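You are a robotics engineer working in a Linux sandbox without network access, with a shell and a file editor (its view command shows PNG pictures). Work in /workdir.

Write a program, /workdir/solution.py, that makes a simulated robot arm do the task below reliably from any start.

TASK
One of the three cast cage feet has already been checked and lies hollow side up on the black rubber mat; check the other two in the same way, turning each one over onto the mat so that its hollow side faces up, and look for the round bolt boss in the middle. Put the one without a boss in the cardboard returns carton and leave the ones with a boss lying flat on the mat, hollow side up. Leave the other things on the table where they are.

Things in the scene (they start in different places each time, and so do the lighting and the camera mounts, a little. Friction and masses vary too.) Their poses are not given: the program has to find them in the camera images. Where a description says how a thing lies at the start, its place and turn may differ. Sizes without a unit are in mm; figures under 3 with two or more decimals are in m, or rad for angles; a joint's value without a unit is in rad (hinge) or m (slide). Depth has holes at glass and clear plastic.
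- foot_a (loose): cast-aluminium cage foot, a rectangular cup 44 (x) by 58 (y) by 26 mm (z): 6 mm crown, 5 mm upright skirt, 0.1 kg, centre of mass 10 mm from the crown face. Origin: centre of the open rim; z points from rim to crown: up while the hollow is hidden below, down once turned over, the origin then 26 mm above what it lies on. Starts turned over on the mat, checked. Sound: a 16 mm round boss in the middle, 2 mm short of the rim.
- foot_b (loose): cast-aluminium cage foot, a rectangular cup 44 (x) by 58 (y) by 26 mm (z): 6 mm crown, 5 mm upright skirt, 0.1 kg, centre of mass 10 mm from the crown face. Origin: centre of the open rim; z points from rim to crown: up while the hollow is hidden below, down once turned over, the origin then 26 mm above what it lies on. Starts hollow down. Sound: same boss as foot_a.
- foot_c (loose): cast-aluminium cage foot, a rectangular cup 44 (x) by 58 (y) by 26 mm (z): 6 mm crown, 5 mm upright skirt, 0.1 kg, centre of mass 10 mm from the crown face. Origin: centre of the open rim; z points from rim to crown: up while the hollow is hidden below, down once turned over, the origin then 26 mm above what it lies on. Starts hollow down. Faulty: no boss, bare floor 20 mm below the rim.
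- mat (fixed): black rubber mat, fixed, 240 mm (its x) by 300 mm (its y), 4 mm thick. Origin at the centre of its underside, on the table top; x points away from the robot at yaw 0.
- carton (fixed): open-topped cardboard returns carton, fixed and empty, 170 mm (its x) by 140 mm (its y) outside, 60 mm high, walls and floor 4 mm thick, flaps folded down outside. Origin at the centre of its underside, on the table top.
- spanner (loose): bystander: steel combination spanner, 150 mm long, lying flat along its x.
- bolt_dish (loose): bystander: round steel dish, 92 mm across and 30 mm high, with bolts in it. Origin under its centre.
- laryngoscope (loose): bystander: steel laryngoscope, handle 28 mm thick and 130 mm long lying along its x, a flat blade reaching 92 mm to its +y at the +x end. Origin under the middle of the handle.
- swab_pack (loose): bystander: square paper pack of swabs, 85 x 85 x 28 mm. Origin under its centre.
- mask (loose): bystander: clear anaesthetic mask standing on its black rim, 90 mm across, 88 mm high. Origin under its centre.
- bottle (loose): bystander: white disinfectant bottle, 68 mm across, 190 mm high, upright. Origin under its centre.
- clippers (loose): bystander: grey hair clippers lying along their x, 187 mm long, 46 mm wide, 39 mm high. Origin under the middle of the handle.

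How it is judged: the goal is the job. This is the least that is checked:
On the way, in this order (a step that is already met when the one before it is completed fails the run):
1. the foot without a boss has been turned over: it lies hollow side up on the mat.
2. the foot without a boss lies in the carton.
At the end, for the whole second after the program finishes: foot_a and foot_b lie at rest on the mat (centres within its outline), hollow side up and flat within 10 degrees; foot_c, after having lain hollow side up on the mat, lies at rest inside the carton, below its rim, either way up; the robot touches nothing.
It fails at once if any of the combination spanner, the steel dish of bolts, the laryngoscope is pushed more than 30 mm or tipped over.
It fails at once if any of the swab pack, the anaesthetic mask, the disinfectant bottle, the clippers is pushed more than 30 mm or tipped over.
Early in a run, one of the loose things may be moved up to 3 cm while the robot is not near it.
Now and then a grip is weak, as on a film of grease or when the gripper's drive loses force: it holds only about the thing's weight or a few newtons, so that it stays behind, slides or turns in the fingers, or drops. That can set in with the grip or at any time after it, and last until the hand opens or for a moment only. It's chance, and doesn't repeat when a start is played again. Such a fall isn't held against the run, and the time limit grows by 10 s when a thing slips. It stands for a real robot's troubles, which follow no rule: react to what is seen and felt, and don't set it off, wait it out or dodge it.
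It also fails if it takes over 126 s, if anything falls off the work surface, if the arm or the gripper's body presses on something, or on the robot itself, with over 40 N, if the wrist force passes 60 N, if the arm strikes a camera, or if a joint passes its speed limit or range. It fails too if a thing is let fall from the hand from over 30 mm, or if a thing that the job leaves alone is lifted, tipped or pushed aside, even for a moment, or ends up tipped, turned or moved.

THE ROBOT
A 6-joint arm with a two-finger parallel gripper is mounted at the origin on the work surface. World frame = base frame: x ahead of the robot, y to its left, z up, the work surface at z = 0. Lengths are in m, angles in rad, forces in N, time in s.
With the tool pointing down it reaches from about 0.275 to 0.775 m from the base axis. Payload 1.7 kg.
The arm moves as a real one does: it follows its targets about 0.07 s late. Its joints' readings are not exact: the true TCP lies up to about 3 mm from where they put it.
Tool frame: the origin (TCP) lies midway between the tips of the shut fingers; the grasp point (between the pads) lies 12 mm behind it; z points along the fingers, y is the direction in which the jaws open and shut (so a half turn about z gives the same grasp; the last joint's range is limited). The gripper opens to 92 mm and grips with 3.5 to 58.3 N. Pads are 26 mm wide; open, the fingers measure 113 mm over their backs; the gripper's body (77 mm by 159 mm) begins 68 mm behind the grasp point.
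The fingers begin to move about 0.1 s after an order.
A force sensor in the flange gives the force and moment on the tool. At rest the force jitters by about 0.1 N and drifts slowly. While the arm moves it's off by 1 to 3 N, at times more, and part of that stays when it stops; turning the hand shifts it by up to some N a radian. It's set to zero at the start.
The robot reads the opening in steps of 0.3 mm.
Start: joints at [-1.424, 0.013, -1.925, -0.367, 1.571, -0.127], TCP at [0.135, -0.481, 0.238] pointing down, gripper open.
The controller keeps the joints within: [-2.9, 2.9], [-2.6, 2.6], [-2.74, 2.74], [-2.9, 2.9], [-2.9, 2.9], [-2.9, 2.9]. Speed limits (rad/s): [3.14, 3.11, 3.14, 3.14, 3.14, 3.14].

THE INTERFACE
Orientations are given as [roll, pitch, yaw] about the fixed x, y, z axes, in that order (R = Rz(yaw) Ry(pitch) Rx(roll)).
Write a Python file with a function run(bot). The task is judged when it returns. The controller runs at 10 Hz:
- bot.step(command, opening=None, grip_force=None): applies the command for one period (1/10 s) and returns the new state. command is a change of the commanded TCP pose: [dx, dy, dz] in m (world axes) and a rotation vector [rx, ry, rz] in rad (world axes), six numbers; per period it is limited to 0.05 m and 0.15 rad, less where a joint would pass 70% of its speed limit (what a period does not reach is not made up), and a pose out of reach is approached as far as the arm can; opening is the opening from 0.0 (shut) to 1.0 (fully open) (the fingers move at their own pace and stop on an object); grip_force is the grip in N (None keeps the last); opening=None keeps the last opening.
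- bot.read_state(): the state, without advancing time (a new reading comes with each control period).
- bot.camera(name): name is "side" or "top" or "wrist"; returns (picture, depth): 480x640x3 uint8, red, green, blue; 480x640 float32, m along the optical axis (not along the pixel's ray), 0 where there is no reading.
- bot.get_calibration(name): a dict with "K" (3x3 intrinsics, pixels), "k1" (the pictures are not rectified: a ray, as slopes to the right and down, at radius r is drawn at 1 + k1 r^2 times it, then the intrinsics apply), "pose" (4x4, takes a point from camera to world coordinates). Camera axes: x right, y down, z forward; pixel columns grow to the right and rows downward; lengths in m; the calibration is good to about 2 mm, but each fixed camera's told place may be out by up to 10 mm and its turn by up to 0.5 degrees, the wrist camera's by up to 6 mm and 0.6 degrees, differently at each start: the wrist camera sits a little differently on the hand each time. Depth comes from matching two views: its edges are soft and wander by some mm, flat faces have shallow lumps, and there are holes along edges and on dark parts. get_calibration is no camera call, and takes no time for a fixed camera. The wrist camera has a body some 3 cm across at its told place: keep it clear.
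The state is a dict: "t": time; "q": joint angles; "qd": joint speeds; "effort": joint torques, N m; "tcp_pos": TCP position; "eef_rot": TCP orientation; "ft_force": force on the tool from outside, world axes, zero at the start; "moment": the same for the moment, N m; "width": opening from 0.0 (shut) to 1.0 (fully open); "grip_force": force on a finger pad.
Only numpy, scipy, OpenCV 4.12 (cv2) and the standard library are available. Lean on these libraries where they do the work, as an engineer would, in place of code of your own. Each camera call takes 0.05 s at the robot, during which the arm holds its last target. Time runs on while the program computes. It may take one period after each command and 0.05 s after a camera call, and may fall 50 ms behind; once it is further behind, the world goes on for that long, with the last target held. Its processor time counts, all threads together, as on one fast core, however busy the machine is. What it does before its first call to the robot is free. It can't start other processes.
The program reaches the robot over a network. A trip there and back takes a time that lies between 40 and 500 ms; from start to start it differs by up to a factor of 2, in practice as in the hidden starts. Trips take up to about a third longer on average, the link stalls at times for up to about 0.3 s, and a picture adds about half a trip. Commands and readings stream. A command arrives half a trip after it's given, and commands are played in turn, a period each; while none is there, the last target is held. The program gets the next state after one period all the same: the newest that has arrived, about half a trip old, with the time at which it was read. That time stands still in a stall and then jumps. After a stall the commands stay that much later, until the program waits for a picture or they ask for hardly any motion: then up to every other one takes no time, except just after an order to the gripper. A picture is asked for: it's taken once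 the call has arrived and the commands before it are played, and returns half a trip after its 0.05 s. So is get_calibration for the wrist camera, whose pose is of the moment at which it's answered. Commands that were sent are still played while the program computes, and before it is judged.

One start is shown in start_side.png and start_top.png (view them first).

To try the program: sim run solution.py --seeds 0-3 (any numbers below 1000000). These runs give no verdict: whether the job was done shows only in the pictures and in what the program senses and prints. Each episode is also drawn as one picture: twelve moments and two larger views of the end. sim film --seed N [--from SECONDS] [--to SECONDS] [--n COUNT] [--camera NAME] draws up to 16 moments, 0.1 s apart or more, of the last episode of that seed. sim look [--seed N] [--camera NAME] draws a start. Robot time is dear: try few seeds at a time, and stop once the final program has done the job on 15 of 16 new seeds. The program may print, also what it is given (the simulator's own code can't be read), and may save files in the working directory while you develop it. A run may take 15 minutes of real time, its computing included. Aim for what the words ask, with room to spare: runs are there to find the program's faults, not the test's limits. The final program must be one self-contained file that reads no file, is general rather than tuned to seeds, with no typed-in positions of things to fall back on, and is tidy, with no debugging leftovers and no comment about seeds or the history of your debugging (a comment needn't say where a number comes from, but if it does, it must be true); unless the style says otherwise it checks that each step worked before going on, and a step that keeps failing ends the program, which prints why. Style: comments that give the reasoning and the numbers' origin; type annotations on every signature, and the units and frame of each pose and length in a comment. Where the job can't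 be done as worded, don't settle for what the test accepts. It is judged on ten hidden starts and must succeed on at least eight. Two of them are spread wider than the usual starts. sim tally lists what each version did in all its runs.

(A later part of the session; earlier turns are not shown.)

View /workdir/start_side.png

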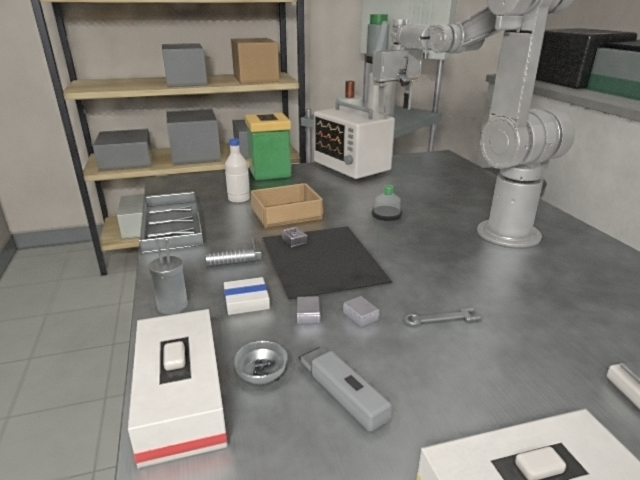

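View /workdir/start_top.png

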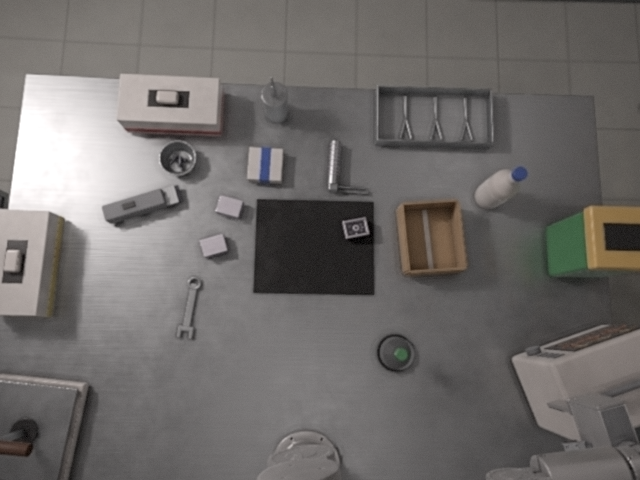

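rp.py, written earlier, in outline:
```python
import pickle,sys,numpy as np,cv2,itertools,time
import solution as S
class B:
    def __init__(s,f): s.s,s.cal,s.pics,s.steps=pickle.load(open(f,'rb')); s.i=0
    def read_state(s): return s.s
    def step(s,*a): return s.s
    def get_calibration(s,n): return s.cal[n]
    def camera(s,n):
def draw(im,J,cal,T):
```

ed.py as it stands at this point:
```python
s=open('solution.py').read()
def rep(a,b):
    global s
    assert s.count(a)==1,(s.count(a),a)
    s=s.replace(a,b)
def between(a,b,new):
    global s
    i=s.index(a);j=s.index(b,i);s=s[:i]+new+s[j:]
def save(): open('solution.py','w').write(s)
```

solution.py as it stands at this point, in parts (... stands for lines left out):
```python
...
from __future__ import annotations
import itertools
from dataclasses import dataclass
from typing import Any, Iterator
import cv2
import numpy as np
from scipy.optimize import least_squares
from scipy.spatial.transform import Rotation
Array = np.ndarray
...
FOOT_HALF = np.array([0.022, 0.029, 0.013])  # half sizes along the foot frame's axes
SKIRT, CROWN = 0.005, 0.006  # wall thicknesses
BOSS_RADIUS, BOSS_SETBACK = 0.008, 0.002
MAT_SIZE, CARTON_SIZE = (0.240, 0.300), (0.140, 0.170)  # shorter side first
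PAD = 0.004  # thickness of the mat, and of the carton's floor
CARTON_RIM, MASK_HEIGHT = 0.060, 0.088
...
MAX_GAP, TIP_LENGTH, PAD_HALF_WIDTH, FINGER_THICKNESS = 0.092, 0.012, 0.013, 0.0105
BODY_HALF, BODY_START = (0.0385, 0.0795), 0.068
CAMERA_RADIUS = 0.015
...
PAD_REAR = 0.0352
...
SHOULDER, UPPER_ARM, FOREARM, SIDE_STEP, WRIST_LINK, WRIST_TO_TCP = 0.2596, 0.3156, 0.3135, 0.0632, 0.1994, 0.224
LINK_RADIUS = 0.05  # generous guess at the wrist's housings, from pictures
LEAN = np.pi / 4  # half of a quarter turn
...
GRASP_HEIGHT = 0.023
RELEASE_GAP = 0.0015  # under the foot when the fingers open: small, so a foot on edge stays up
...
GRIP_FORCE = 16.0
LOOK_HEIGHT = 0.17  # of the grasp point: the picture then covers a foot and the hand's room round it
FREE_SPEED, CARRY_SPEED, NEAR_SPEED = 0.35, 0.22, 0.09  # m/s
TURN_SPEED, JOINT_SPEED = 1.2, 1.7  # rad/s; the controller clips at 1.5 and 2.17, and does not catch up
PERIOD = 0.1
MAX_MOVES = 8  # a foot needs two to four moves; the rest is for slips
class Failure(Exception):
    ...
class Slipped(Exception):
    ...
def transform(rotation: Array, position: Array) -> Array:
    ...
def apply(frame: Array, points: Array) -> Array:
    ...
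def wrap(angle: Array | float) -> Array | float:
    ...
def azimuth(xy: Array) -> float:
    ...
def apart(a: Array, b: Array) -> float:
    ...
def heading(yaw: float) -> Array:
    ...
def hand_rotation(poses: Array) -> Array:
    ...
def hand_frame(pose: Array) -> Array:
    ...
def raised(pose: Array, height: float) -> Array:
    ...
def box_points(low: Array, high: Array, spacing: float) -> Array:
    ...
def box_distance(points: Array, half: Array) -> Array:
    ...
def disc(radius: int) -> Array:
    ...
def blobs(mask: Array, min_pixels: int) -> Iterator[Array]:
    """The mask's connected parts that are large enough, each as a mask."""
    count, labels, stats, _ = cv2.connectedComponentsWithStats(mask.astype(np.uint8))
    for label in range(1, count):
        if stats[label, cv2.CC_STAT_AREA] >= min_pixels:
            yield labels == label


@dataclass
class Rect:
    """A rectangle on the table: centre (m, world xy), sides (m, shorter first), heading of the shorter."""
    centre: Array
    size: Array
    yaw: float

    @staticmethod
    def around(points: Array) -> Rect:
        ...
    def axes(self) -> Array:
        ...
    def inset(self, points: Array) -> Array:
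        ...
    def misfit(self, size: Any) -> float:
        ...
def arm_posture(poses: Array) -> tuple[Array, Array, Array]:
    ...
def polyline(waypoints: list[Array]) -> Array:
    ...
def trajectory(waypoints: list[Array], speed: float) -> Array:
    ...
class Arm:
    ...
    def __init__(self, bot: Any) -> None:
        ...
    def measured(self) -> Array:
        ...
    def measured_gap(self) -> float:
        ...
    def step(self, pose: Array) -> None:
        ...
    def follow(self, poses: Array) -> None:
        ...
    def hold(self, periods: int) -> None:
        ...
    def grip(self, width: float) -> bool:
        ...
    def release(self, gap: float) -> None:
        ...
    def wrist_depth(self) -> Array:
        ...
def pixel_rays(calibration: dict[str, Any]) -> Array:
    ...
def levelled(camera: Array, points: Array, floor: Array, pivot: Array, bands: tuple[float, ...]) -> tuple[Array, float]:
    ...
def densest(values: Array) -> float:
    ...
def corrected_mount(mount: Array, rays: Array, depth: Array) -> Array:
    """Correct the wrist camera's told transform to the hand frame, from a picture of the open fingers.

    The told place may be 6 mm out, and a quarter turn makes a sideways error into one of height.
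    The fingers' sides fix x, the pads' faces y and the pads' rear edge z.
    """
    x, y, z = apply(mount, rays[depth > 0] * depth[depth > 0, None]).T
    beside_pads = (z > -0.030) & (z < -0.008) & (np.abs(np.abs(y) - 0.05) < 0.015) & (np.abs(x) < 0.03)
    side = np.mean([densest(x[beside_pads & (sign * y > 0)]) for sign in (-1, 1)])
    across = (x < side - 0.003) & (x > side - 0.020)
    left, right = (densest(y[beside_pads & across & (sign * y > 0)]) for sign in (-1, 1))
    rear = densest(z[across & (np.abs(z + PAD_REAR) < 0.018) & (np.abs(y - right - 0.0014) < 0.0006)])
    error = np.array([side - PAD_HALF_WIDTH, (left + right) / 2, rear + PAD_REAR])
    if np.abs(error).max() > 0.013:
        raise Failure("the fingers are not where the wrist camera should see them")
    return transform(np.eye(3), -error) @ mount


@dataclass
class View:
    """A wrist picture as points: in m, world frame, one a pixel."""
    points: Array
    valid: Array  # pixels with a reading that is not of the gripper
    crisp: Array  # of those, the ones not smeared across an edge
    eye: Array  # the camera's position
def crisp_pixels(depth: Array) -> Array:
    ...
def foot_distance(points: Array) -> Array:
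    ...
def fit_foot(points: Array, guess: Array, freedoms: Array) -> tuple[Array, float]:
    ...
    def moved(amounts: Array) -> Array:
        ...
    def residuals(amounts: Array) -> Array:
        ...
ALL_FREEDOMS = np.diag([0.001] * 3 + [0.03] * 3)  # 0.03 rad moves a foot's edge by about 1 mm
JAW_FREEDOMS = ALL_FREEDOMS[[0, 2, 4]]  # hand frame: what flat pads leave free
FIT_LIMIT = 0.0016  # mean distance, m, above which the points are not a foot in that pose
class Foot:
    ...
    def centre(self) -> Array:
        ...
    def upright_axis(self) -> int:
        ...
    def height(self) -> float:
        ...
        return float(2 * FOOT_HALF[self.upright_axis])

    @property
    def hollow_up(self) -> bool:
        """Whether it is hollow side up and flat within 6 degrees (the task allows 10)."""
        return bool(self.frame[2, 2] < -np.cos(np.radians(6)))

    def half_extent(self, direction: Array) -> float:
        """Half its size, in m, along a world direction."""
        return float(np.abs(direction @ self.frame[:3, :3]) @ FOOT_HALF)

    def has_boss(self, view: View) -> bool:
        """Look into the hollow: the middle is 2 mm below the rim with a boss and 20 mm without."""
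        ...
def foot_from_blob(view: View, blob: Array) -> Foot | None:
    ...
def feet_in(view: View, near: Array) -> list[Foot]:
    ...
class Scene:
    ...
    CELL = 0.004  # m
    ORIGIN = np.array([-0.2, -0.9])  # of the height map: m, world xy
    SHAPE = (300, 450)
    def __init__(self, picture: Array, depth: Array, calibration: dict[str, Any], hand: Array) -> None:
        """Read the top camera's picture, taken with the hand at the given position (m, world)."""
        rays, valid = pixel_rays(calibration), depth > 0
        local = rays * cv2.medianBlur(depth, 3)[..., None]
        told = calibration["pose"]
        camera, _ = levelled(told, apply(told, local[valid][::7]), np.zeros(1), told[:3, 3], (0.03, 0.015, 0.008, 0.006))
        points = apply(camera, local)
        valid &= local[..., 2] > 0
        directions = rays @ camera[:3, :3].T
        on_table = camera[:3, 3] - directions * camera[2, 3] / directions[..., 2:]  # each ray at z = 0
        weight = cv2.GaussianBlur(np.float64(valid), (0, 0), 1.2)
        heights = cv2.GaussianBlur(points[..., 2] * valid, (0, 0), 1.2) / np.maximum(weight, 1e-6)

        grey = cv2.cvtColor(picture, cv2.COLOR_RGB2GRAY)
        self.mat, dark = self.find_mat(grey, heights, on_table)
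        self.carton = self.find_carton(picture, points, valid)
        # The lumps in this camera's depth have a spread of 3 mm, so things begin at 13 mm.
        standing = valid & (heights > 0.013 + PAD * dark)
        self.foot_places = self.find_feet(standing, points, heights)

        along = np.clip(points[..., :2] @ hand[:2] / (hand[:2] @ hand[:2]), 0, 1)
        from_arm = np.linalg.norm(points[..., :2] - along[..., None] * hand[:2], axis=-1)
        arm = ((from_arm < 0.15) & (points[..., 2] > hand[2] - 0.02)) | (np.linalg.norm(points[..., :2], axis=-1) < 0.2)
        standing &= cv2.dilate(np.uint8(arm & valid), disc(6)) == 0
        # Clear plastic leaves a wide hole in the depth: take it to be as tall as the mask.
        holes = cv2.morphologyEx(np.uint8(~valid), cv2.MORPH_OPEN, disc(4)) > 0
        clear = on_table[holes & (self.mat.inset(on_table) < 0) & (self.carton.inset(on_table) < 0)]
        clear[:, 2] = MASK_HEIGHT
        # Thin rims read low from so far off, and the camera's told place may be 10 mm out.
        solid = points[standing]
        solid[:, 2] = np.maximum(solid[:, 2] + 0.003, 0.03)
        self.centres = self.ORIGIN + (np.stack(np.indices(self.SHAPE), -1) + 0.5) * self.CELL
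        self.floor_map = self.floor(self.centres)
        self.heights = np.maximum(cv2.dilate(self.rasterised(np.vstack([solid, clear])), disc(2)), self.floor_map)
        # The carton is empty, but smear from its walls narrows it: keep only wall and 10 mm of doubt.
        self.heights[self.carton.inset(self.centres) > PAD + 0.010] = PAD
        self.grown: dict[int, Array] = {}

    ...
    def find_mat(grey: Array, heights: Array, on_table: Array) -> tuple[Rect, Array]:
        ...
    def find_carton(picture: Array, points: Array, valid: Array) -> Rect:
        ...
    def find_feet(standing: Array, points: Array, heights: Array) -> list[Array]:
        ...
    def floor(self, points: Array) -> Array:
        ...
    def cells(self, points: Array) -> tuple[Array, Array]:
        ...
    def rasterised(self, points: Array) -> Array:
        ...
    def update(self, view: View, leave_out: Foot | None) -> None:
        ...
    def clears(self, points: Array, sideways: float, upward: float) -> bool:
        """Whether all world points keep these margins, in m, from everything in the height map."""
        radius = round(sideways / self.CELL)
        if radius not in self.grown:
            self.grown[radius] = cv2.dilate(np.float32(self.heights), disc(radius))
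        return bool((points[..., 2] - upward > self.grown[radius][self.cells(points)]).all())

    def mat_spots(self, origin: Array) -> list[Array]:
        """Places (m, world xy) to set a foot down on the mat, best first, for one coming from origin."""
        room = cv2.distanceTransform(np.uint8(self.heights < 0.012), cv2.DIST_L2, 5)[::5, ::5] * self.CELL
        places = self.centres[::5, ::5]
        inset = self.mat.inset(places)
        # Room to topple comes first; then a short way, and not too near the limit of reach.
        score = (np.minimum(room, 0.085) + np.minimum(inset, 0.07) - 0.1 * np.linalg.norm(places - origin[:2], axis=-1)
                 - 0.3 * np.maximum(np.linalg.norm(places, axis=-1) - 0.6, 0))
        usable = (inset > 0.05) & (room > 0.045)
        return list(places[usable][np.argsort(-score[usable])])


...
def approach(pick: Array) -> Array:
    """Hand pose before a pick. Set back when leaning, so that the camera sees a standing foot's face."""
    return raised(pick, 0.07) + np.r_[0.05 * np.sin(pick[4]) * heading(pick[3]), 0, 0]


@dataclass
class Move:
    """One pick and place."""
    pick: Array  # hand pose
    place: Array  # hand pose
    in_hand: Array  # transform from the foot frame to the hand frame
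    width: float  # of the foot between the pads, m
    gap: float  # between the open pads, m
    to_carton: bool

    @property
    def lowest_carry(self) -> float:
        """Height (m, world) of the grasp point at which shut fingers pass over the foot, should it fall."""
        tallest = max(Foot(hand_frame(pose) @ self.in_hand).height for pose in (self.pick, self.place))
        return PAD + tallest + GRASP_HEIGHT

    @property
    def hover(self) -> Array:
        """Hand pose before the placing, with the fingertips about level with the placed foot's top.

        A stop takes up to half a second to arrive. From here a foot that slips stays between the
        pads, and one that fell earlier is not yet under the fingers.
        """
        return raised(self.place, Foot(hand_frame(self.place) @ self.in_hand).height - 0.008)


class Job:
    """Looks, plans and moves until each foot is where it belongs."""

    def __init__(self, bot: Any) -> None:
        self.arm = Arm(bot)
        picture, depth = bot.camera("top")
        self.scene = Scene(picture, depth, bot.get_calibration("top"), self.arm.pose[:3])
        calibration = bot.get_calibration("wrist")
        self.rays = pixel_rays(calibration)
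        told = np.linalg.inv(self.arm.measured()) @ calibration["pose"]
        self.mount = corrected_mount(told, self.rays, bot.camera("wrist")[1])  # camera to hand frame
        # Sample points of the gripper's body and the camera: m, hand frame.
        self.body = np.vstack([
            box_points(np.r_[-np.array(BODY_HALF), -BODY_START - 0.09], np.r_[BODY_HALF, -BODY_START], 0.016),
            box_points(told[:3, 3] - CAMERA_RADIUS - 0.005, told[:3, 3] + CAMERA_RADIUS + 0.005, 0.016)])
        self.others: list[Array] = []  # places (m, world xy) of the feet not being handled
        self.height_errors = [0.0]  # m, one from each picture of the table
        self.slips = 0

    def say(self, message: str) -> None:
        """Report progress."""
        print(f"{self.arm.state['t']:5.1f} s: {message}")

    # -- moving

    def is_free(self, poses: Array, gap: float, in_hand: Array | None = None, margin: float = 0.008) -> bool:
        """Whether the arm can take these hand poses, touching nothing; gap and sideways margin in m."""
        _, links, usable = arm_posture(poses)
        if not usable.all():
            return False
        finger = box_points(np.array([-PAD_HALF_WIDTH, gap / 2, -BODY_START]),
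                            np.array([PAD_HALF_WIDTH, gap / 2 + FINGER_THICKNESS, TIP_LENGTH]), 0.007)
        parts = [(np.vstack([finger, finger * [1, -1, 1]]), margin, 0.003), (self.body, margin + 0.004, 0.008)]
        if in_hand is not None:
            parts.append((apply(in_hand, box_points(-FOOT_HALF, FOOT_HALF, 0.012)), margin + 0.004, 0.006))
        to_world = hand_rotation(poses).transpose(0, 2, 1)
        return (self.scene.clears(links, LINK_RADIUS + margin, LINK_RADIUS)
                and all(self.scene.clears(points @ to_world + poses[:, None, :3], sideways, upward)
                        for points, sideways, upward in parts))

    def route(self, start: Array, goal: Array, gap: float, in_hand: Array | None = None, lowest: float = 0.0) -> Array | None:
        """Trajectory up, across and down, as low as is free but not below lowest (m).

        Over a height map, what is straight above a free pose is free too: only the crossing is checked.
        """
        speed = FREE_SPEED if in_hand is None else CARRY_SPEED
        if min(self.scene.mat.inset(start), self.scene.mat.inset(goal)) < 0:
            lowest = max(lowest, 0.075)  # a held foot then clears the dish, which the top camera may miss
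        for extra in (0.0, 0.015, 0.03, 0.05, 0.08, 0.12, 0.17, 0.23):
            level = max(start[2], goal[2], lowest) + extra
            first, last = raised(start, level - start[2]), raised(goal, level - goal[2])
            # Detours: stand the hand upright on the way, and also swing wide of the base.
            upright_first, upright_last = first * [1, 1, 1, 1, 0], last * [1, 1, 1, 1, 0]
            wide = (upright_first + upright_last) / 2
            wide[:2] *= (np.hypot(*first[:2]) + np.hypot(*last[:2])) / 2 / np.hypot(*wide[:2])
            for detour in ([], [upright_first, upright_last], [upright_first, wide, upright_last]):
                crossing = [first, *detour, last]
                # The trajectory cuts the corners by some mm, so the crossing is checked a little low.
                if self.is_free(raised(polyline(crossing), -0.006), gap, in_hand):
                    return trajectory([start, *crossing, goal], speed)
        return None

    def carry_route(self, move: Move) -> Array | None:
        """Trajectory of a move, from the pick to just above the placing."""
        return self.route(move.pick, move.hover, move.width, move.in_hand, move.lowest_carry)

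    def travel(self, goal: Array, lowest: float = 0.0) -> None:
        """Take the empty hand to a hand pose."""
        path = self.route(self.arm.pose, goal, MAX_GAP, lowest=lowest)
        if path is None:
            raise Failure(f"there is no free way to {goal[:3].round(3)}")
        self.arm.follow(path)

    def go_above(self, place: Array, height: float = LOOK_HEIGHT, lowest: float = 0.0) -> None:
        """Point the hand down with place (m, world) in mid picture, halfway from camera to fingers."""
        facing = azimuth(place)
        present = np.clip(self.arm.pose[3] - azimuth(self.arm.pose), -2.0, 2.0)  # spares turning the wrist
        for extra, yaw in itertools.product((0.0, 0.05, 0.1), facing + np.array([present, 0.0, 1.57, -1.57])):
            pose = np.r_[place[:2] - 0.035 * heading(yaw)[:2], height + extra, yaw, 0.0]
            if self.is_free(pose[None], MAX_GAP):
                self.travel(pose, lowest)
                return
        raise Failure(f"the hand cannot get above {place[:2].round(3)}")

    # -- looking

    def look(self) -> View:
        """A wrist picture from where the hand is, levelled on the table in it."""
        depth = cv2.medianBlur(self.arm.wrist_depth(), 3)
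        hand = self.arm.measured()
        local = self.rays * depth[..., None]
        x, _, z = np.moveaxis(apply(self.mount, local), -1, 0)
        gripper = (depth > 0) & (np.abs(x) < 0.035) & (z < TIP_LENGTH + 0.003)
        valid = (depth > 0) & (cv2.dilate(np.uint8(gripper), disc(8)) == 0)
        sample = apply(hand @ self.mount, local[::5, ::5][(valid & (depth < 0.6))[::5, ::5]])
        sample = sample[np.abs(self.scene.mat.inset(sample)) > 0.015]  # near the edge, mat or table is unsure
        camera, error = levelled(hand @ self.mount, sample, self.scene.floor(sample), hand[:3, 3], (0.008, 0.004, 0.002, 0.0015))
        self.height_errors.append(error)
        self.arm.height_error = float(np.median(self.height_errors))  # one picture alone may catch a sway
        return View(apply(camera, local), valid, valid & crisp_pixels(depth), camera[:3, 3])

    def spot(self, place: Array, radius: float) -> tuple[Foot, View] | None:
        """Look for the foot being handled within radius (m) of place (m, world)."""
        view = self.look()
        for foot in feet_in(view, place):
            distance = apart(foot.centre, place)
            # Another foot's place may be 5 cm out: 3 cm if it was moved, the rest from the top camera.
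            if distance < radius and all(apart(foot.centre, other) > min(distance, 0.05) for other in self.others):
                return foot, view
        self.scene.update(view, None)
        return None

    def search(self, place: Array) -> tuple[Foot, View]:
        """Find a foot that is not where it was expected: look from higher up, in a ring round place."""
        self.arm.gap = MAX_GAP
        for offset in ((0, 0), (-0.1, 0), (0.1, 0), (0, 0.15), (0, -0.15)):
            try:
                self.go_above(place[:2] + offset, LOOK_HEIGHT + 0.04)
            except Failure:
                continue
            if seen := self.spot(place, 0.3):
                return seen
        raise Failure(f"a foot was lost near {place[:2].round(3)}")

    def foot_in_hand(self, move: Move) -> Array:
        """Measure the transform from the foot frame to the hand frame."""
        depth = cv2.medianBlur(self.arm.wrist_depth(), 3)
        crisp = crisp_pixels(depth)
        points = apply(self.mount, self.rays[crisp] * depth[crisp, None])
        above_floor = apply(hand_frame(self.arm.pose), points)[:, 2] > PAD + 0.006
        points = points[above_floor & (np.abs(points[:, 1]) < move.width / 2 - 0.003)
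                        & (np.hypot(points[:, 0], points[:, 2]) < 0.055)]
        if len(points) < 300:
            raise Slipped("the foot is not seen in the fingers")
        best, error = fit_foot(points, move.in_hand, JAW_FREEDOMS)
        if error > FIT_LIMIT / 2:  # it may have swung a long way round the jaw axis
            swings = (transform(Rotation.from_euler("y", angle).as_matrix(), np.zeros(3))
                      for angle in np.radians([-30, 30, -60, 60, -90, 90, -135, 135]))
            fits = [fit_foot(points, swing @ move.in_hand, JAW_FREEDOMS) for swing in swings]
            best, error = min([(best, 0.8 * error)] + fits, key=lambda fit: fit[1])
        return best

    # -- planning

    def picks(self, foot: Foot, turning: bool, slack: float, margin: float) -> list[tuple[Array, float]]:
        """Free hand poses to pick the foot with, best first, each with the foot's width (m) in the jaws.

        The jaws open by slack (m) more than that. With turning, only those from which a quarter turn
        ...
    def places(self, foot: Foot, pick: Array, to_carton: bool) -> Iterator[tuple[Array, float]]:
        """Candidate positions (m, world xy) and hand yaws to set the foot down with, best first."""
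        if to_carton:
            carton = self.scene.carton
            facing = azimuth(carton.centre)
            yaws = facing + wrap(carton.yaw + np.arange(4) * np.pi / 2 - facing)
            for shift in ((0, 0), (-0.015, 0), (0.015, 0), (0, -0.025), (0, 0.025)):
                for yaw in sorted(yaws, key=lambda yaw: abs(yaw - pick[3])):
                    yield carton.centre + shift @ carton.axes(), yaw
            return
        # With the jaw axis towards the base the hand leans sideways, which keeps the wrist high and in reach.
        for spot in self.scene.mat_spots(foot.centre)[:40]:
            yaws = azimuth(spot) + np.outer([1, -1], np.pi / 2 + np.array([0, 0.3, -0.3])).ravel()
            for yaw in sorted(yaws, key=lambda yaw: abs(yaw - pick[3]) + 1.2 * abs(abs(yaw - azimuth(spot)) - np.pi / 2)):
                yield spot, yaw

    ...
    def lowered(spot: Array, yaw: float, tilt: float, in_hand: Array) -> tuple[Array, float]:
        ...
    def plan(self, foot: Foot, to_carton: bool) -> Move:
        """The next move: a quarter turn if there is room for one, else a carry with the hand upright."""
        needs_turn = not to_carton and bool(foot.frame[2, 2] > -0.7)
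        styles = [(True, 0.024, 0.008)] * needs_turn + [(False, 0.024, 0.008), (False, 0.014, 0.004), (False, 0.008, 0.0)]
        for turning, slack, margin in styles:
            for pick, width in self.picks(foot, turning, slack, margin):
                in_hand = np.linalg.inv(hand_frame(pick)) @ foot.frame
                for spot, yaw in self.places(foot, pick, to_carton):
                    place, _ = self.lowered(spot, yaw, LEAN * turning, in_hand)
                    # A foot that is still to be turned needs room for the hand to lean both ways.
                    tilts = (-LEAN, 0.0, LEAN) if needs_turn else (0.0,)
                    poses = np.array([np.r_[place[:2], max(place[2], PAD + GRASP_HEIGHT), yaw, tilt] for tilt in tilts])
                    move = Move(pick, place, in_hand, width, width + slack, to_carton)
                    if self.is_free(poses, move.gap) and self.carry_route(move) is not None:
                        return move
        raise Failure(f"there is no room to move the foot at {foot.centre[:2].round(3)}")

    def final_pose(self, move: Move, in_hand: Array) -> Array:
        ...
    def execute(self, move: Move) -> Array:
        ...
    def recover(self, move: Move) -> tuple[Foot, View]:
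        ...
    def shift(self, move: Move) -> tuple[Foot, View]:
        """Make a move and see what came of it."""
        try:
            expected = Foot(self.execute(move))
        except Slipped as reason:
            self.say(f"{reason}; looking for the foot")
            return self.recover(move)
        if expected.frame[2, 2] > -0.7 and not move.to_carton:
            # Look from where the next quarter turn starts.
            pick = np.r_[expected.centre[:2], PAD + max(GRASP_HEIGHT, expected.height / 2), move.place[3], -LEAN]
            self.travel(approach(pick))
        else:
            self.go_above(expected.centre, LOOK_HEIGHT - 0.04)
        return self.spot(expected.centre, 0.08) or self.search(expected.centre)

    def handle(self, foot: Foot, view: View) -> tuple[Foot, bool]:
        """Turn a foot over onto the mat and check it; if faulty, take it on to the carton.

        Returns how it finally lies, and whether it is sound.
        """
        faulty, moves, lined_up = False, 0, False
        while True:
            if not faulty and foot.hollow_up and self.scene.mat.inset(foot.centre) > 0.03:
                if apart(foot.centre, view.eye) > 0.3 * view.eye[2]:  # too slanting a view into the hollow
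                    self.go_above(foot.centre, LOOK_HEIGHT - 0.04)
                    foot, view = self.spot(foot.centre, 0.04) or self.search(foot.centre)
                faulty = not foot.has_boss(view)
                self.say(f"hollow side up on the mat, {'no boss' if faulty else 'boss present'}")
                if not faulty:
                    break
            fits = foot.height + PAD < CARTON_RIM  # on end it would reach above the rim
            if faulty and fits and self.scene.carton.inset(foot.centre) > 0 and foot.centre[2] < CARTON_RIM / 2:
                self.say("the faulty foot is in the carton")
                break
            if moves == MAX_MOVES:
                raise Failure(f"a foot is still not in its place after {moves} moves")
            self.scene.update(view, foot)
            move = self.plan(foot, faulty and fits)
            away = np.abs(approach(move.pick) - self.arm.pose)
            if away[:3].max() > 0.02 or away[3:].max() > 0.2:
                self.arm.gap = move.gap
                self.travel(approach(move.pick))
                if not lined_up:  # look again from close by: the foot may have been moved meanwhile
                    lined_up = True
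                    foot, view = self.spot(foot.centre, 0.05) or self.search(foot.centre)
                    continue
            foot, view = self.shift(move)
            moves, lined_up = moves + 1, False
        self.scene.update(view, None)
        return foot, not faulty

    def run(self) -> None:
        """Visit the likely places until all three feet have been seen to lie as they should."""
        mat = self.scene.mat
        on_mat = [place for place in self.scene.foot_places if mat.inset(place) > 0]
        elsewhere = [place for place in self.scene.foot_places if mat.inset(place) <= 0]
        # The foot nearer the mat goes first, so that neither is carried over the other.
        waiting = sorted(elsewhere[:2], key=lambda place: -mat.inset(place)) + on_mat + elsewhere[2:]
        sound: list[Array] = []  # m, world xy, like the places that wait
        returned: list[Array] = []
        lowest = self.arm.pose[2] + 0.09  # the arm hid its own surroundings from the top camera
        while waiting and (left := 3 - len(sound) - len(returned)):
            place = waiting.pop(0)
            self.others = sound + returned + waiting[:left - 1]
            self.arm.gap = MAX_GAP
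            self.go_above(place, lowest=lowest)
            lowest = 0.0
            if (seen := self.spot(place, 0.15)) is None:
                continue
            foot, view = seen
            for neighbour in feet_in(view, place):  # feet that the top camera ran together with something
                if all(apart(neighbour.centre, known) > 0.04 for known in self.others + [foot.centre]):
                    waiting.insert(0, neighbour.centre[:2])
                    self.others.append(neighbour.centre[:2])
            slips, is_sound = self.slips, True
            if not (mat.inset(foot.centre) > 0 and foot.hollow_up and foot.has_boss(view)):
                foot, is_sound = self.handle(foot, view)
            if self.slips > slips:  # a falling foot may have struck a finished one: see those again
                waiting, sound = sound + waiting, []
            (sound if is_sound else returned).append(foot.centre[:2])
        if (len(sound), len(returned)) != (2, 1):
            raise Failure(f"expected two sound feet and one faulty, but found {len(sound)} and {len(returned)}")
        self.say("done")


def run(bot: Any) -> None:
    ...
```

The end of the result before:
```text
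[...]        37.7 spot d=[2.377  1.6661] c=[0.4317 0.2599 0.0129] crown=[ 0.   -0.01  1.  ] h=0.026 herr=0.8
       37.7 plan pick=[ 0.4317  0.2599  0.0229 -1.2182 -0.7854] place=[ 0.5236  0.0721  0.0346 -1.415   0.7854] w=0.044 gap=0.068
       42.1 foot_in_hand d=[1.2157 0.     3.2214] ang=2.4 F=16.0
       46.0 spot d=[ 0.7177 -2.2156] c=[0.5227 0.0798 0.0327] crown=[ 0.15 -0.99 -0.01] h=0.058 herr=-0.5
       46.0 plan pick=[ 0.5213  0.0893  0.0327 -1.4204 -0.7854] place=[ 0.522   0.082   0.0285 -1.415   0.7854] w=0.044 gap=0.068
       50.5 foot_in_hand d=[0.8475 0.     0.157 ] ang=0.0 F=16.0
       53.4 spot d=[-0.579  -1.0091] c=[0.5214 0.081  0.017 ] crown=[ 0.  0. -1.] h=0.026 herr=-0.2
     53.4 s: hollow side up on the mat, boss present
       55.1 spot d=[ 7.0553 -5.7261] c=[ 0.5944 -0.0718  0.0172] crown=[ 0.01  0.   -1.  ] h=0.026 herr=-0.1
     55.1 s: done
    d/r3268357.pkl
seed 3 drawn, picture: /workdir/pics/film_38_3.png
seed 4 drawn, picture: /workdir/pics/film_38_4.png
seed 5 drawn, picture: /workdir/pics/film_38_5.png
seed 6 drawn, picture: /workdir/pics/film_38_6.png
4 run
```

```bash
cd /workdir; cat > t2.py <<'E'
from rp import *
import glob
D=S.densest;cnt=[]
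def dd(v): cnt.append(len(v));return D(v)
S.densest=dd
M=S.Rect.misfit;log={}
def mm(s,size): r=M(s,size);log.setdefault(tuple(np.round(size,3)),[]).append(r);return r
S.Rect.misfit=mm
for f in sorted(glob.glob('d/s*.pkl')):
    Q=pickle.load(open(f,'rb'));n,im,d,c,s=Q[0];log.clear();cnt.clear()
    sc=S.Scene(im,d,c,np.array([.135,-.481,.25]))
    ms=np.array(log[(.24,.3)]);cs=sorted(log[(.14,.17)])
    ok=[]
    for g,tint in ((.5,(1,1,1)),(1.5,(1,1,1)),(1,(1.15,1,.8)),(1,(.85,1,1.15))):
        try: s2=S.Scene(np.uint8(np.clip(im*np.array(tint)*g,0,255)),d,c,np.array([.135,-.481,.25]));ok.append((round(S.apart(s2.mat.centre,sc.mat.centre)*1e3),round(S.apart(s2.carton.centre,sc.carton.centre)*1e3)))
        except S.Failure as e: ok.append(str(e))
    n,im,d,c,s=Q[1];R=S.Rotation.from_euler('xyz',s['eef_rot']).as_matrix();H=S.transform(R,s['tcp_pos']-.012*R[:,2]);told=np.linalg.inv(H)@c['pose']
    m=S.corrected_mount(told,S.pixel_rays(c),d)
    print('mat %.3f n=%d carton %.3f'%(ms.min(),(ms<.012).sum(),cs[0]),cnt,ok,np.array(log[(.044,.058)])[np.argsort(log[(.044,.058)])][:4].round(3))
# in-hand stress
rng=np.random.default_rng(0)
for f in sorted(glob.glob('d/r*.pkl')):
    b=B(f);J=S.Job(b)
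    for i,p in enumerate(b.pics):
        if i<2 or p[3]['grip_force']<1: continue
        b.s=p[3];H=J.arm.state=p[3];H=J.arm.measured();e=S.Rotation.from_matrix(H[:3,:3]*[1,-1,-1]).as_euler('ZYX');J.arm.pose=np.r_[H[:3,3],e[:2]]
        w=0.058 if p[3]['width']*.092>.05 else .044
        b.i=i-1;v=J.look();J.arm.pose=np.r_[H[:3,3],e[:2]];Hp=J.arm.measured()
        # foot in hand from previous view
        F=S.feet_in(v,Hp[:3,3])
        if not F: print('none');continue
        k=max(j for j in range(p[4]) if b.steps[j][1]>0);g=next(s[2] for s in b.steps[k+7:]);J.arm.state=g;G=J.arm.measured()
        ih=np.linalg.inv(G)@F[0].frame
        def fit(T):
            b.i=i;J.arm.pose=np.r_[H[:3,3],e[:2]];return J.foot_in_hand(S.Move(None,None,T,w,w,False))
        ref=fit(ih);r=[]
        for a in (-70,-40,-15,15,40,70):
            T=S.transform(S.Rotation.from_euler('y',a,degrees=True).as_matrix(),rng.normal(0,.004,3)*[1,0,1])@ref
            o=fit(T);r.append('%4.0f/%2.0f'%(np.degrees(S.Rotation.from_matrix(o[:3,:3]@ref[:3,:3].T).as_rotvec()[1]),np.linalg.norm((o-ref)[:3,3])*1e3))
        print(f[-8:],i,w,'%.1f'%e[1],*r)
E
python3 t2.py
```

```text
mat 0.001 n=7 carton 0.017 [1677, 2434, 639, 1238, 226] [(0, 0), (0, 0), 'the carton is not to be seen', 'the carton is not to be seen'] [0.004 0.004 0.004 0.007]
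mat 0.002 n=7 carton 0.010 [1855, 2500, 784, 1277, 444] [(1, 0), (1, 0), 'the carton is not to be seen', 'the carton is not to be seen'] [0.005 0.005 0.005 0.005]
mat 0.003 n=6 carton 0.022 [1651, 2570, 634, 1370, 382] [(1, 1), (1, 0), 'the carton is not to be seen', 'the carton is not to be seen'] [0.004 0.004 0.005 0.01 ]
mat 0.003 n=4 carton 0.012 [1697, 2587, 707, 1340, 433] [(0, 0), (0, 0), 'the carton is not to be seen', 'the carton is not to be seen'] [0.001 0.001 0.001 0.005]
mat 0.001 n=6 carton 0.021 [1725, 2208, 713, 1074, 262] [(0, 0), (0, 0), 'the carton is not to be seen', 'the carton is not to be seen'] [0.004 0.004 0.004 0.005]
mat 0.009 n=3 carton 0.012 [1506, 2538, 575, 1265, 249] [(1, 0), (0, 0), 'the carton is not to be seen', 'the carton is not to be seen'] [0.003 0.003 0.003 0.005]
mat 0.001 n=7 carton 0.009 [1604, 2412, 665, 1202, 402] [(0, 0), (1, 0), 'the carton is not to be seen', 'the carton is not to be seen'] [0.004 0.004 0.004 0.004]
mat 0.002 n=8 carton 0.027 [1639, 2324, 712, 1205, 198] [(1, 0), (1, 0), 'the carton is not to be seen', 'the carton is not to be seen'] [0.002 0.002 0.002 0.003]
mat 0.004 n=5 carton 0.025 [1713, 2647, 695, 1352, 351] [(2, 0), (2, 0), 'the carton is not to be seen', 'the carton is not to be seen'] [0.001 0.001 0.001 0.003]
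mat 0.001 n=7 carton 0.021 [1760, 2213, 675, 1002, 258] [(0, 0), (0, 0), 'the carton is not to be seen', 'the carton is not to be seen'] [0.002 0.002 0.002 0.003]
mat 0.001 n=7 carton 0.024 [1744, 2587, 702, 1318, 305] [(0, 0), (0, 1), 'the carton is not to be seen', 'the carton is not to be seen'] [0.006 0.006 0.006 0.007]
mat 0.000 n=9 carton 0.014 [1578, 2664, 571, 1424, 409] [(0, 0), (0, 0), 'the carton is not to be seen', 'the carton is not to be seen'] [0.002 0.002 0.002 0.003]
4076.pkl 4 0.044 0.8   -0/ 7   -0/ 0  -10/ 3   -0/ 7 -180/20    9/ 3
4076.pkl 6 0.044 0.8    1/ 6   -0/ 0  179/ 4    0/ 0    1/ 6    2/ 6
4076.pkl 9 0.044 -0.0   -0/ 0    0/ 4  -10/ 3    0/ 0   -0/ 0   11/ 4
4076.pkl 13 0.044 0.8   -0/ 0  180/20   -0/ 0   -0/ 8    0/ 0   10/ 3
4076.pkl 15 0.044 0.8   -0/ 0   -0/ 0   -0/ 0    2/ 5    0/ 0    0/ 0
2840.pkl 4 0.044 0.8    0/ 3   -0/ 0 -180/21    0/ 0    0/ 0    0/ 3
2840.pkl 6 0.044 0.8   -0/ 0    1/ 5   -0/ 0    0/ 0    3/ 5    0/ 0
2840.pkl 10 0.044 0.8   -0/ 0   -0/ 0  -11/ 3   -0/ 0    0/ 4    0/ 0
2840.pkl 12 0.044 0.8   -0/ 3   -2/ 1   -0/ 0    1/ 6    1/ 6    7/ 6
2840.pkl 15 0.044 -0.0    0/ 6  -10/ 3    1/ 4    1/ 4    0/ 6   -0/ 0
4378.pkl 4 0.058 0.8    0/ 0   -0/ 0   -0/ 0   14/ 4 -180/20    0/ 3
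4378.pkl 6 0.058 0.8    1/ 6    1/ 7   -0/ 0    0/ 0    1/ 6   10/ 7
4378.pkl 9 0.058 -0.0  -12/ 4    2/ 8    0/ 0    2/ 5   20/ 7  -12/ 4
4378.pkl 13 0.044 0.8   -0/ 0   -0/ 0    0/ 7    9/ 4 -180/20   10/ 4
4378.pkl 15 0.044 0.8    2/ 5   -8/ 3   -0/ 0    0/ 0    4/ 5   -0/ 0
3436.pkl 4 0.058 0.8    0/ 7   -0/ 0    0/ 8   13/ 4    0/ 7  -15/ 3
3436.pkl 6 0.058 0.8    0/ 0   -0/ 0   -0/ 0    0/ 0    1/ 6  179/ 4
3436.pkl 9 0.058 0.0   -0/ 0  -12/ 4    2/ 5    0/ 0    2/ 0    0/ 0
3436.pkl 13 0.058 0.8    0/ 8   -0/ 0   -0/ 0   12/ 4   -0/ 0    0/ 8
3436.pkl 15 0.058 0.8 -179/ 1   -0/ 0   -1/ 5   -0/ 5    1/ 6   -0/ 0
8607.pkl 4 0.044 0.8 -180/20 -180/20   -9/ 6   -0/ 1 -180/20 -180/14
8607.pkl 6 0.044 0.8   -0/ 0   -0/ 0   -0/ 0   -0/ 3    1/ 6    6/ 6
8607.pkl 9 0.044 -0.0    1/ 8   -0/ 0   -9/ 3    1/ 4    0/ 0    1/ 4
8607.pkl 13 0.058 -0.0   -0/ 0  180/20   -0/ 0   -0/ 8    0/ 0  180/20
8607.pkl 15 0.058 0.8  180/20 -180/20   -0/ 0    0/ 0   -0/ 6    0/ 0
8607.pkl 19 0.058 0.8    1/ 6    1/ 6    0/ 0    1/ 6    0/ 0   -0/ 0
9079.pkl 4 0.044 0.8    0/ 4    0/ 4  -10/ 3    9/ 4 -180/20    9/ 3
9079.pkl 6 0.044 0.8   -0/ 0    2/ 6   -0/ 0    0/ 0    0/ 1   -0/ 0
9079.pkl 10 0.044 0.8 -180/20  180/20   -0/ 7   10/ 3  180/20   10/ 3
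9079.pkl 12 0.044 0.8   -0/ 0    1/ 6   -0/ 0    0/ 0    1/ 6   -3/ 8
9079.pkl 15 0.044 -0.0    0/ 5  -10/ 3   -0/ 0   12/ 6   12/ 7   12/ 7
8357.pkl 4 0.044 0.8   10/ 5   -0/ 0   -0/ 0   10/ 3    0/ 0    0/ 0
8357.pkl 6 0.044 0.8    0/ 0    1/ 6   -0/ 0    0/ 3    1/ 6   -0/ 5
8357.pkl 9 0.044 -0.0  -10/ 4   -0/ 0    0/ 0    1/ 5   13/ 7   13/ 7
8357.pkl 13 0.044 0.8    0/ 0    0/ 0   -0/ 0   -0/ 0    0/ 8   10/ 3
8357.pkl 15 0.044 0.8   -1/ 0   -0/ 0    0/ 0    0/ 0    5/ 6  180/ 4
```

```bash
cd /workdir; python3 - <<'E'
from ed import *
import ed
rep('''        self.carton = self.find_carton(picture, points, valid)
''','''        light = np.median(picture[valid & (np.abs(heights) < 0.01)], axis=0)  # the steel table is grey
        balanced = np.uint8(np.clip(picture * (light.min() / light), 0, 255))
        self.carton = self.find_carton(balanced, points, valid)
''')
between('''        best, error = fit_foot(points, move.in_hand''','''    # -- planning''','''        return held_foot(points, self.mount[:3, 3], move.in_hand)

''')
rep('''@dataclass
class Foot:''','''def held_foot(points: Array, eye: Array, expected: Array) -> Array:
    """Transform from the foot frame to the hand frame, from points on a held foot.

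    The points and the camera's position are in m, hand frame; expected is the transform as picked.
    """
    best, error = fit_foot(points, expected, JAW_FREEDOMS)
    turned = Rotation.from_matrix(best[:3, :3] @ expected[:3, :3].T).magnitude()
    if error < FIT_LIMIT / 2 and turned < 0.06 and np.linalg.norm((best - expected)[:3, 3]) < 0.004:
        return best

    # It has slid or swung round the jaw axis. Along the foot's own axes the points bunch into faces,
    # which gives the swing up to quarter turns; the faces nearest the camera then give the place.
    def swung(angle: float) -> Array:
        return Rotation.from_euler("y", angle).as_matrix() @ expected[:3, :3]

    def bunching(angle: float) -> float:
        return sum(np.square(np.histogram(along, 120, (-0.06, 0.06))[0]).sum() for along in (points[::3] @ swung(angle)).T)

    swing = max(np.radians(np.arange(-45, 45)), key=bunching)
    options = []
    for angle in swing + np.array([0, 1, -1, 2]) * np.pi / 2:
        rotation = swung(angle)
        low, high = np.percentile(points @ rotation, [0.5, 99.5], axis=0)
        centre = rotation @ np.where(eye @ rotation > (low + high) / 2, high - FOOT_HALF, low + FOOT_HALF)
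        frame, error = fit_foot(points, transform(rotation, centre * [1, 0, 1]), JAW_FREEDOMS)
        # One flat face fits several ways: favour the way that leaves least unseen, then the least swing.
        unseen = np.abs(2 * FOOT_HALF - (high - low))[np.abs(rotation[1]) < 0.5].min()
        options.append((error + 0.03 * unseen + 0.00005 * abs(angle), frame))
    return min(options, key=lambda option: option[0])[1]


@dataclass
class Foot:''')
rep("np.abs(error).max() > 0.013","np.abs(error).max() > 0.016")
# wide berth
rep('''    def is_free(self, poses: Array, gap: float, in_hand: Array | None = None, margin: float = 0.008) -> bool:
        """Whether the arm can take these hand poses, touching nothing; gap and sideways margin in m."""
''','''    def is_free(self, poses: Array, gap: float, in_hand: Array | None = None,
                margin: float = 0.008, berth: float = 0.012) -> bool:
        """Whether the arm can take these hand poses, touching nothing.

        gap is the fingers' opening, margin their sideways clearance and berth that of all else, in m.
        """
''')
rep("(self.body, margin + 0.004, 0.008)","(self.body, berth, 0.008)")
rep("0.012)), margin + 0.004, 0.006)","0.012)), berth, 0.006)")
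rep("LINK_RADIUS + margin,","LINK_RADIUS + berth,")
rep('''                for spot, yaw in self.places(foot, pick, to_carton):
''','''                # If possible, keep clear even of a thing that was moved 3 cm after it was last seen.
                for berth, (spot, yaw) in itertools.product((0.04, 0.012), self.places(foot, pick, to_carton)):
''')
rep("if self.is_free(poses, move.gap) and","if self.is_free(poses, move.gap, berth=berth) and")
rep("self.scene.mat_spots(foot.centre)[:40]","self.scene.mat_spots(foot.centre)")
between('''        if expected.frame[2, 2] > -0.7''','''        return self.spot(expected''','''        # If there is a quarter turn to come, look from where that starts.
        next_pick = np.r_[expected.centre[:2], PAD + max(GRASP_HEIGHT, expected.height / 2), move.place[3], -LEAN]
        if expected.needs_turn and not move.to_carton and self.is_free(approach(next_pick)[None], MAX_GAP):
            self.travel(approach(next_pick))
        else:
            self.go_above(expected.centre, LOOK_HEIGHT - 0.04)
''')
rep("needs_turn = not to_carton and bool(foot.frame[2, 2] > -0.7)","needs_turn = foot.needs_turn and not to_carton")
rep('''    def half_extent''','''    @property
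    def needs_turn(self) -> bool:
        """Whether it lies on some other face than its crown."""
        return bool(self.frame[2, 2] > -0.7)

    def half_extent''')
rep('''    def mat_spots''','''    def carton_is_occupied(self) -> bool:
        """Whether the height map has something in the carton, half a foot's smallest face or more across."""
        filled = (self.carton.inset(self.centres) > 0.018) & (self.heights > PAD + 0.012)
        return bool(filled.sum() * self.CELL ** 2 > 2 * FOOT_HALF[0] * FOOT_HALF[2])

    def mat_spots''')
rep('''            foot, view = self.shift(move)
''','''            try:
                foot, view = self.shift(move)
            except Failure:
                # Against the carton's wall a foot has no outline of its own to be known by.
                if not (move.to_carton and self.scene.carton_is_occupied()):
                    raise
                self.say("the faulty foot is in the carton, against its wall")
                return self.scene.carton.centre, False
''')
rep("def handle(self, foot: Foot, view: View) -> tuple[Foot, bool]:","def handle(self, foot: Foot, view: View) -> tuple[Array, bool]:")
rep("Returns how it finally lies, and whether it is sound.","Returns where it ends up (m, world xy), and whether it is sound.")
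rep("return foot, not faulty","return foot.centre[:2], not faulty")
rep('''            slips, is_sound = self.slips, True
''','''            slips, place, is_sound = self.slips, foot.centre[:2], True
''')
rep("foot, is_sound = self.handle(foot, view)","place, is_sound = self.handle(foot, view)")
rep(".append(foot.centre[:2])\n        if (len",".append(place)\n        if (len")
save()
E
python3 t2.py
```

```text
mat 0.001 n=7 carton 0.016 [1677, 2434, 639, 1238, 226] [(0, 0), (0, 0), (0, 0), (1, 0)] [0.004 0.004 0.004 0.004]
mat 0.002 n=7 carton 0.009 [1855, 2500, 784, 1277, 444] [(1, 1), (1, 0), (0, 0), (0, 0)] [0.005 0.005 0.005 0.005]
mat 0.003 n=6 carton 0.015 [1651, 2570, 634, 1370, 382] [(1, 0), (1, 0), (0, 1), (1, 0)] [0.004 0.004 0.004 0.004]
mat 0.003 n=4 carton 0.006 [1697, 2587, 707, 1340, 433] [(0, 2), (0, 0), (0, 1), (0, 2)] [0.001 0.001 0.001 0.001]
mat 0.001 n=6 carton 0.014 [1725, 2208, 713, 1074, 262] [(0, 2), (0, 2), (0, 2), (0, 3)] [0.004 0.004 0.004 0.004]
mat 0.009 n=3 carton 0.011 [1506, 2538, 575, 1265, 249] [(1, 0), (0, 0), (0, 0), (0, 0)] [0.003 0.003 0.003 0.003]
mat 0.001 n=7 carton 0.005 [1604, 2412, 665, 1202, 402] [(0, 1), (1, 0), (0, 1), (0, 2)] [0.004 0.004 0.004 0.004]
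mat 0.002 n=8 carton 0.028 [1639, 2324, 712, 1205, 198] [(1, 0), (1, 0), (1, 1), (1, 0)] [0.002 0.002 0.002 0.002]
mat 0.004 n=5 carton 0.021 [1713, 2647, 695, 1352, 351] [(2, 0), (2, 0), (0, 0), (0, 0)] [0.001 0.001 0.001 0.001]
mat 0.001 n=7 carton 0.021 [1760, 2213, 675, 1002, 258] [(0, 0), (0, 0), (0, 0), (0, 0)] [0.002 0.002 0.002 0.002]
mat 0.001 n=7 carton 0.019 [1744, 2587, 702, 1318, 305] [(0, 2), (0, 0), (0, 0), (0, 1)] [0.006 0.006 0.006 0.006]
mat 0.000 n=9 carton 0.011 [1578, 2664, 571, 1424, 409] [(0, 1), (0, 0), (0, 0), (0, 1)] [0.002 0.002 0.002 0.002]
4076.pkl 4 0.044 0.8    0/ 0    0/ 0    0/ 0    0/ 0    0/ 0    0/ 0
4076.pkl 6 0.044 0.8   -0/ 0   -0/ 0   -0/ 0   -0/ 0   -0/ 0   -0/ 0
4076.pkl 9 0.044 -0.0   -0/ 1   -0/ 1   -0/ 1   -0/ 1   -0/ 1   -0/ 1
4076.pkl 13 0.044 0.8    0/ 0    0/ 0    0/ 0    0/ 0    0/ 0    0/ 0
4076.pkl 15 0.044 0.8   -0/ 0   -0/ 0   -0/ 0   -0/ 0   -0/ 0   -0/ 0
2840.pkl 4 0.044 0.8   -0/ 0   -0/ 0   -0/ 0   -0/ 0   -0/ 0   -0/ 0
2840.pkl 6 0.044 0.8    0/ 0    0/ 0    0/ 0    0/ 0    0/ 0    0/ 0
2840.pkl 10 0.044 0.8    0/ 1    0/ 1    0/ 1    0/ 1    0/ 1    0/ 1
2840.pkl 12 0.044 0.8   -0/ 1   -0/ 1   -0/ 1   -0/ 1   -0/ 1   -0/ 1
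2840.pkl 15 0.044 -0.0    0/ 0    0/ 0    0/ 0    0/ 0    0/ 0    0/ 0
4378.pkl 4 0.058 0.8    0/ 0    0/ 0    0/ 0    0/ 0    0/ 0    0/ 0
4378.pkl 6 0.058 0.8   -0/ 0   -0/ 0   -0/ 0   -0/ 0   -0/ 0   -0/ 0
4378.pkl 9 0.058 -0.0    0/ 1    0/ 1    0/ 1    0/ 1    0/ 1    0/ 1
4378.pkl 13 0.044 0.8    0/ 0    0/ 0    0/ 0    0/ 0    0/ 0    0/ 0
4378.pkl 15 0.044 0.8   -0/ 0   -0/ 0   -0/ 0   -0/ 0   -0/ 0   -0/ 0
3436.pkl 4 0.058 0.8   -0/ 0   -0/ 0   -0/ 0   -0/ 0   -0/ 0   -0/ 0
3436.pkl 6 0.058 0.8    0/ 0    0/ 0    0/ 0    0/ 0    0/ 0    0/ 0
3436.pkl 9 0.058 0.0   -0/ 1   -0/ 1   -0/ 1   -0/ 1   -0/ 1   -0/ 1
3436.pkl 13 0.058 0.8    0/ 0    0/ 0    0/ 0    0/ 0    0/ 0    0/ 0
3436.pkl 15 0.058 0.8    0/ 0    0/ 0    0/ 0    0/ 0    0/ 0    0/ 0
8607.pkl 4 0.044 0.8    0/ 6    0/ 6    0/ 6    0/ 6    0/ 6    0/ 6
8607.pkl 6 0.044 0.8    0/ 0    0/ 0    0/ 0    0/ 0    0/ 0    0/ 0
8607.pkl 9 0.044 -0.0    0/ 1    0/ 1    0/ 1    0/ 1    0/ 1    0/ 1
8607.pkl 13 0.058 -0.0   -0/ 1   -0/ 1   -0/ 1   -0/ 1   -0/ 1   -0/ 1
8607.pkl 15 0.058 0.8    0/ 0    0/ 0    0/ 0    0/ 0    0/ 0    0/ 0
8607.pkl 19 0.058 0.8    0/ 0    0/ 0    0/ 0    0/ 0    0/ 0    0/ 0
9079.pkl 4 0.044 0.8    0/ 0    0/ 0    0/ 0    0/ 0    0/ 0    0/ 0
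9079.pkl 6 0.044 0.8   -0/ 0   -0/ 0   -0/ 0   -0/ 0   -0/ 0   -0/ 0
9079.pkl 10 0.044 0.8    0/ 0    0/ 0    0/ 0    0/ 0    0/ 0    0/ 0
9079.pkl 12 0.044 0.8   -0/ 0   -0/ 0   -0/ 0   -0/ 0   -0/ 0   -0/ 0
9079.pkl 15 0.044 -0.0   -0/ 0   -0/ 0   -0/ 0   -0/ 0   -0/ 0   -0/ 0
8357.pkl 4 0.044 0.8    0/ 0    0/ 0    0/ 0    0/ 0    0/ 0    0/ 0
8357.pkl 6 0.044 0.8   -0/ 0   -0/ 0   -0/ 0   -0/ 0   -0/ 0   -0/ 0
8357.pkl 9 0.044 -0.0    0/ 1    0/ 1    0/ 1    0/ 1    0/ 1    0/ 1
8357.pkl 13 0.044 0.8    0/ 0    0/ 0    0/ 0    0/ 0    0/ 0    0/ 0
8357.pkl 15 0.044 0.8    0/ 0    0/ 0    0/ 0    0/ 0    0/ 0    0/ 0
```

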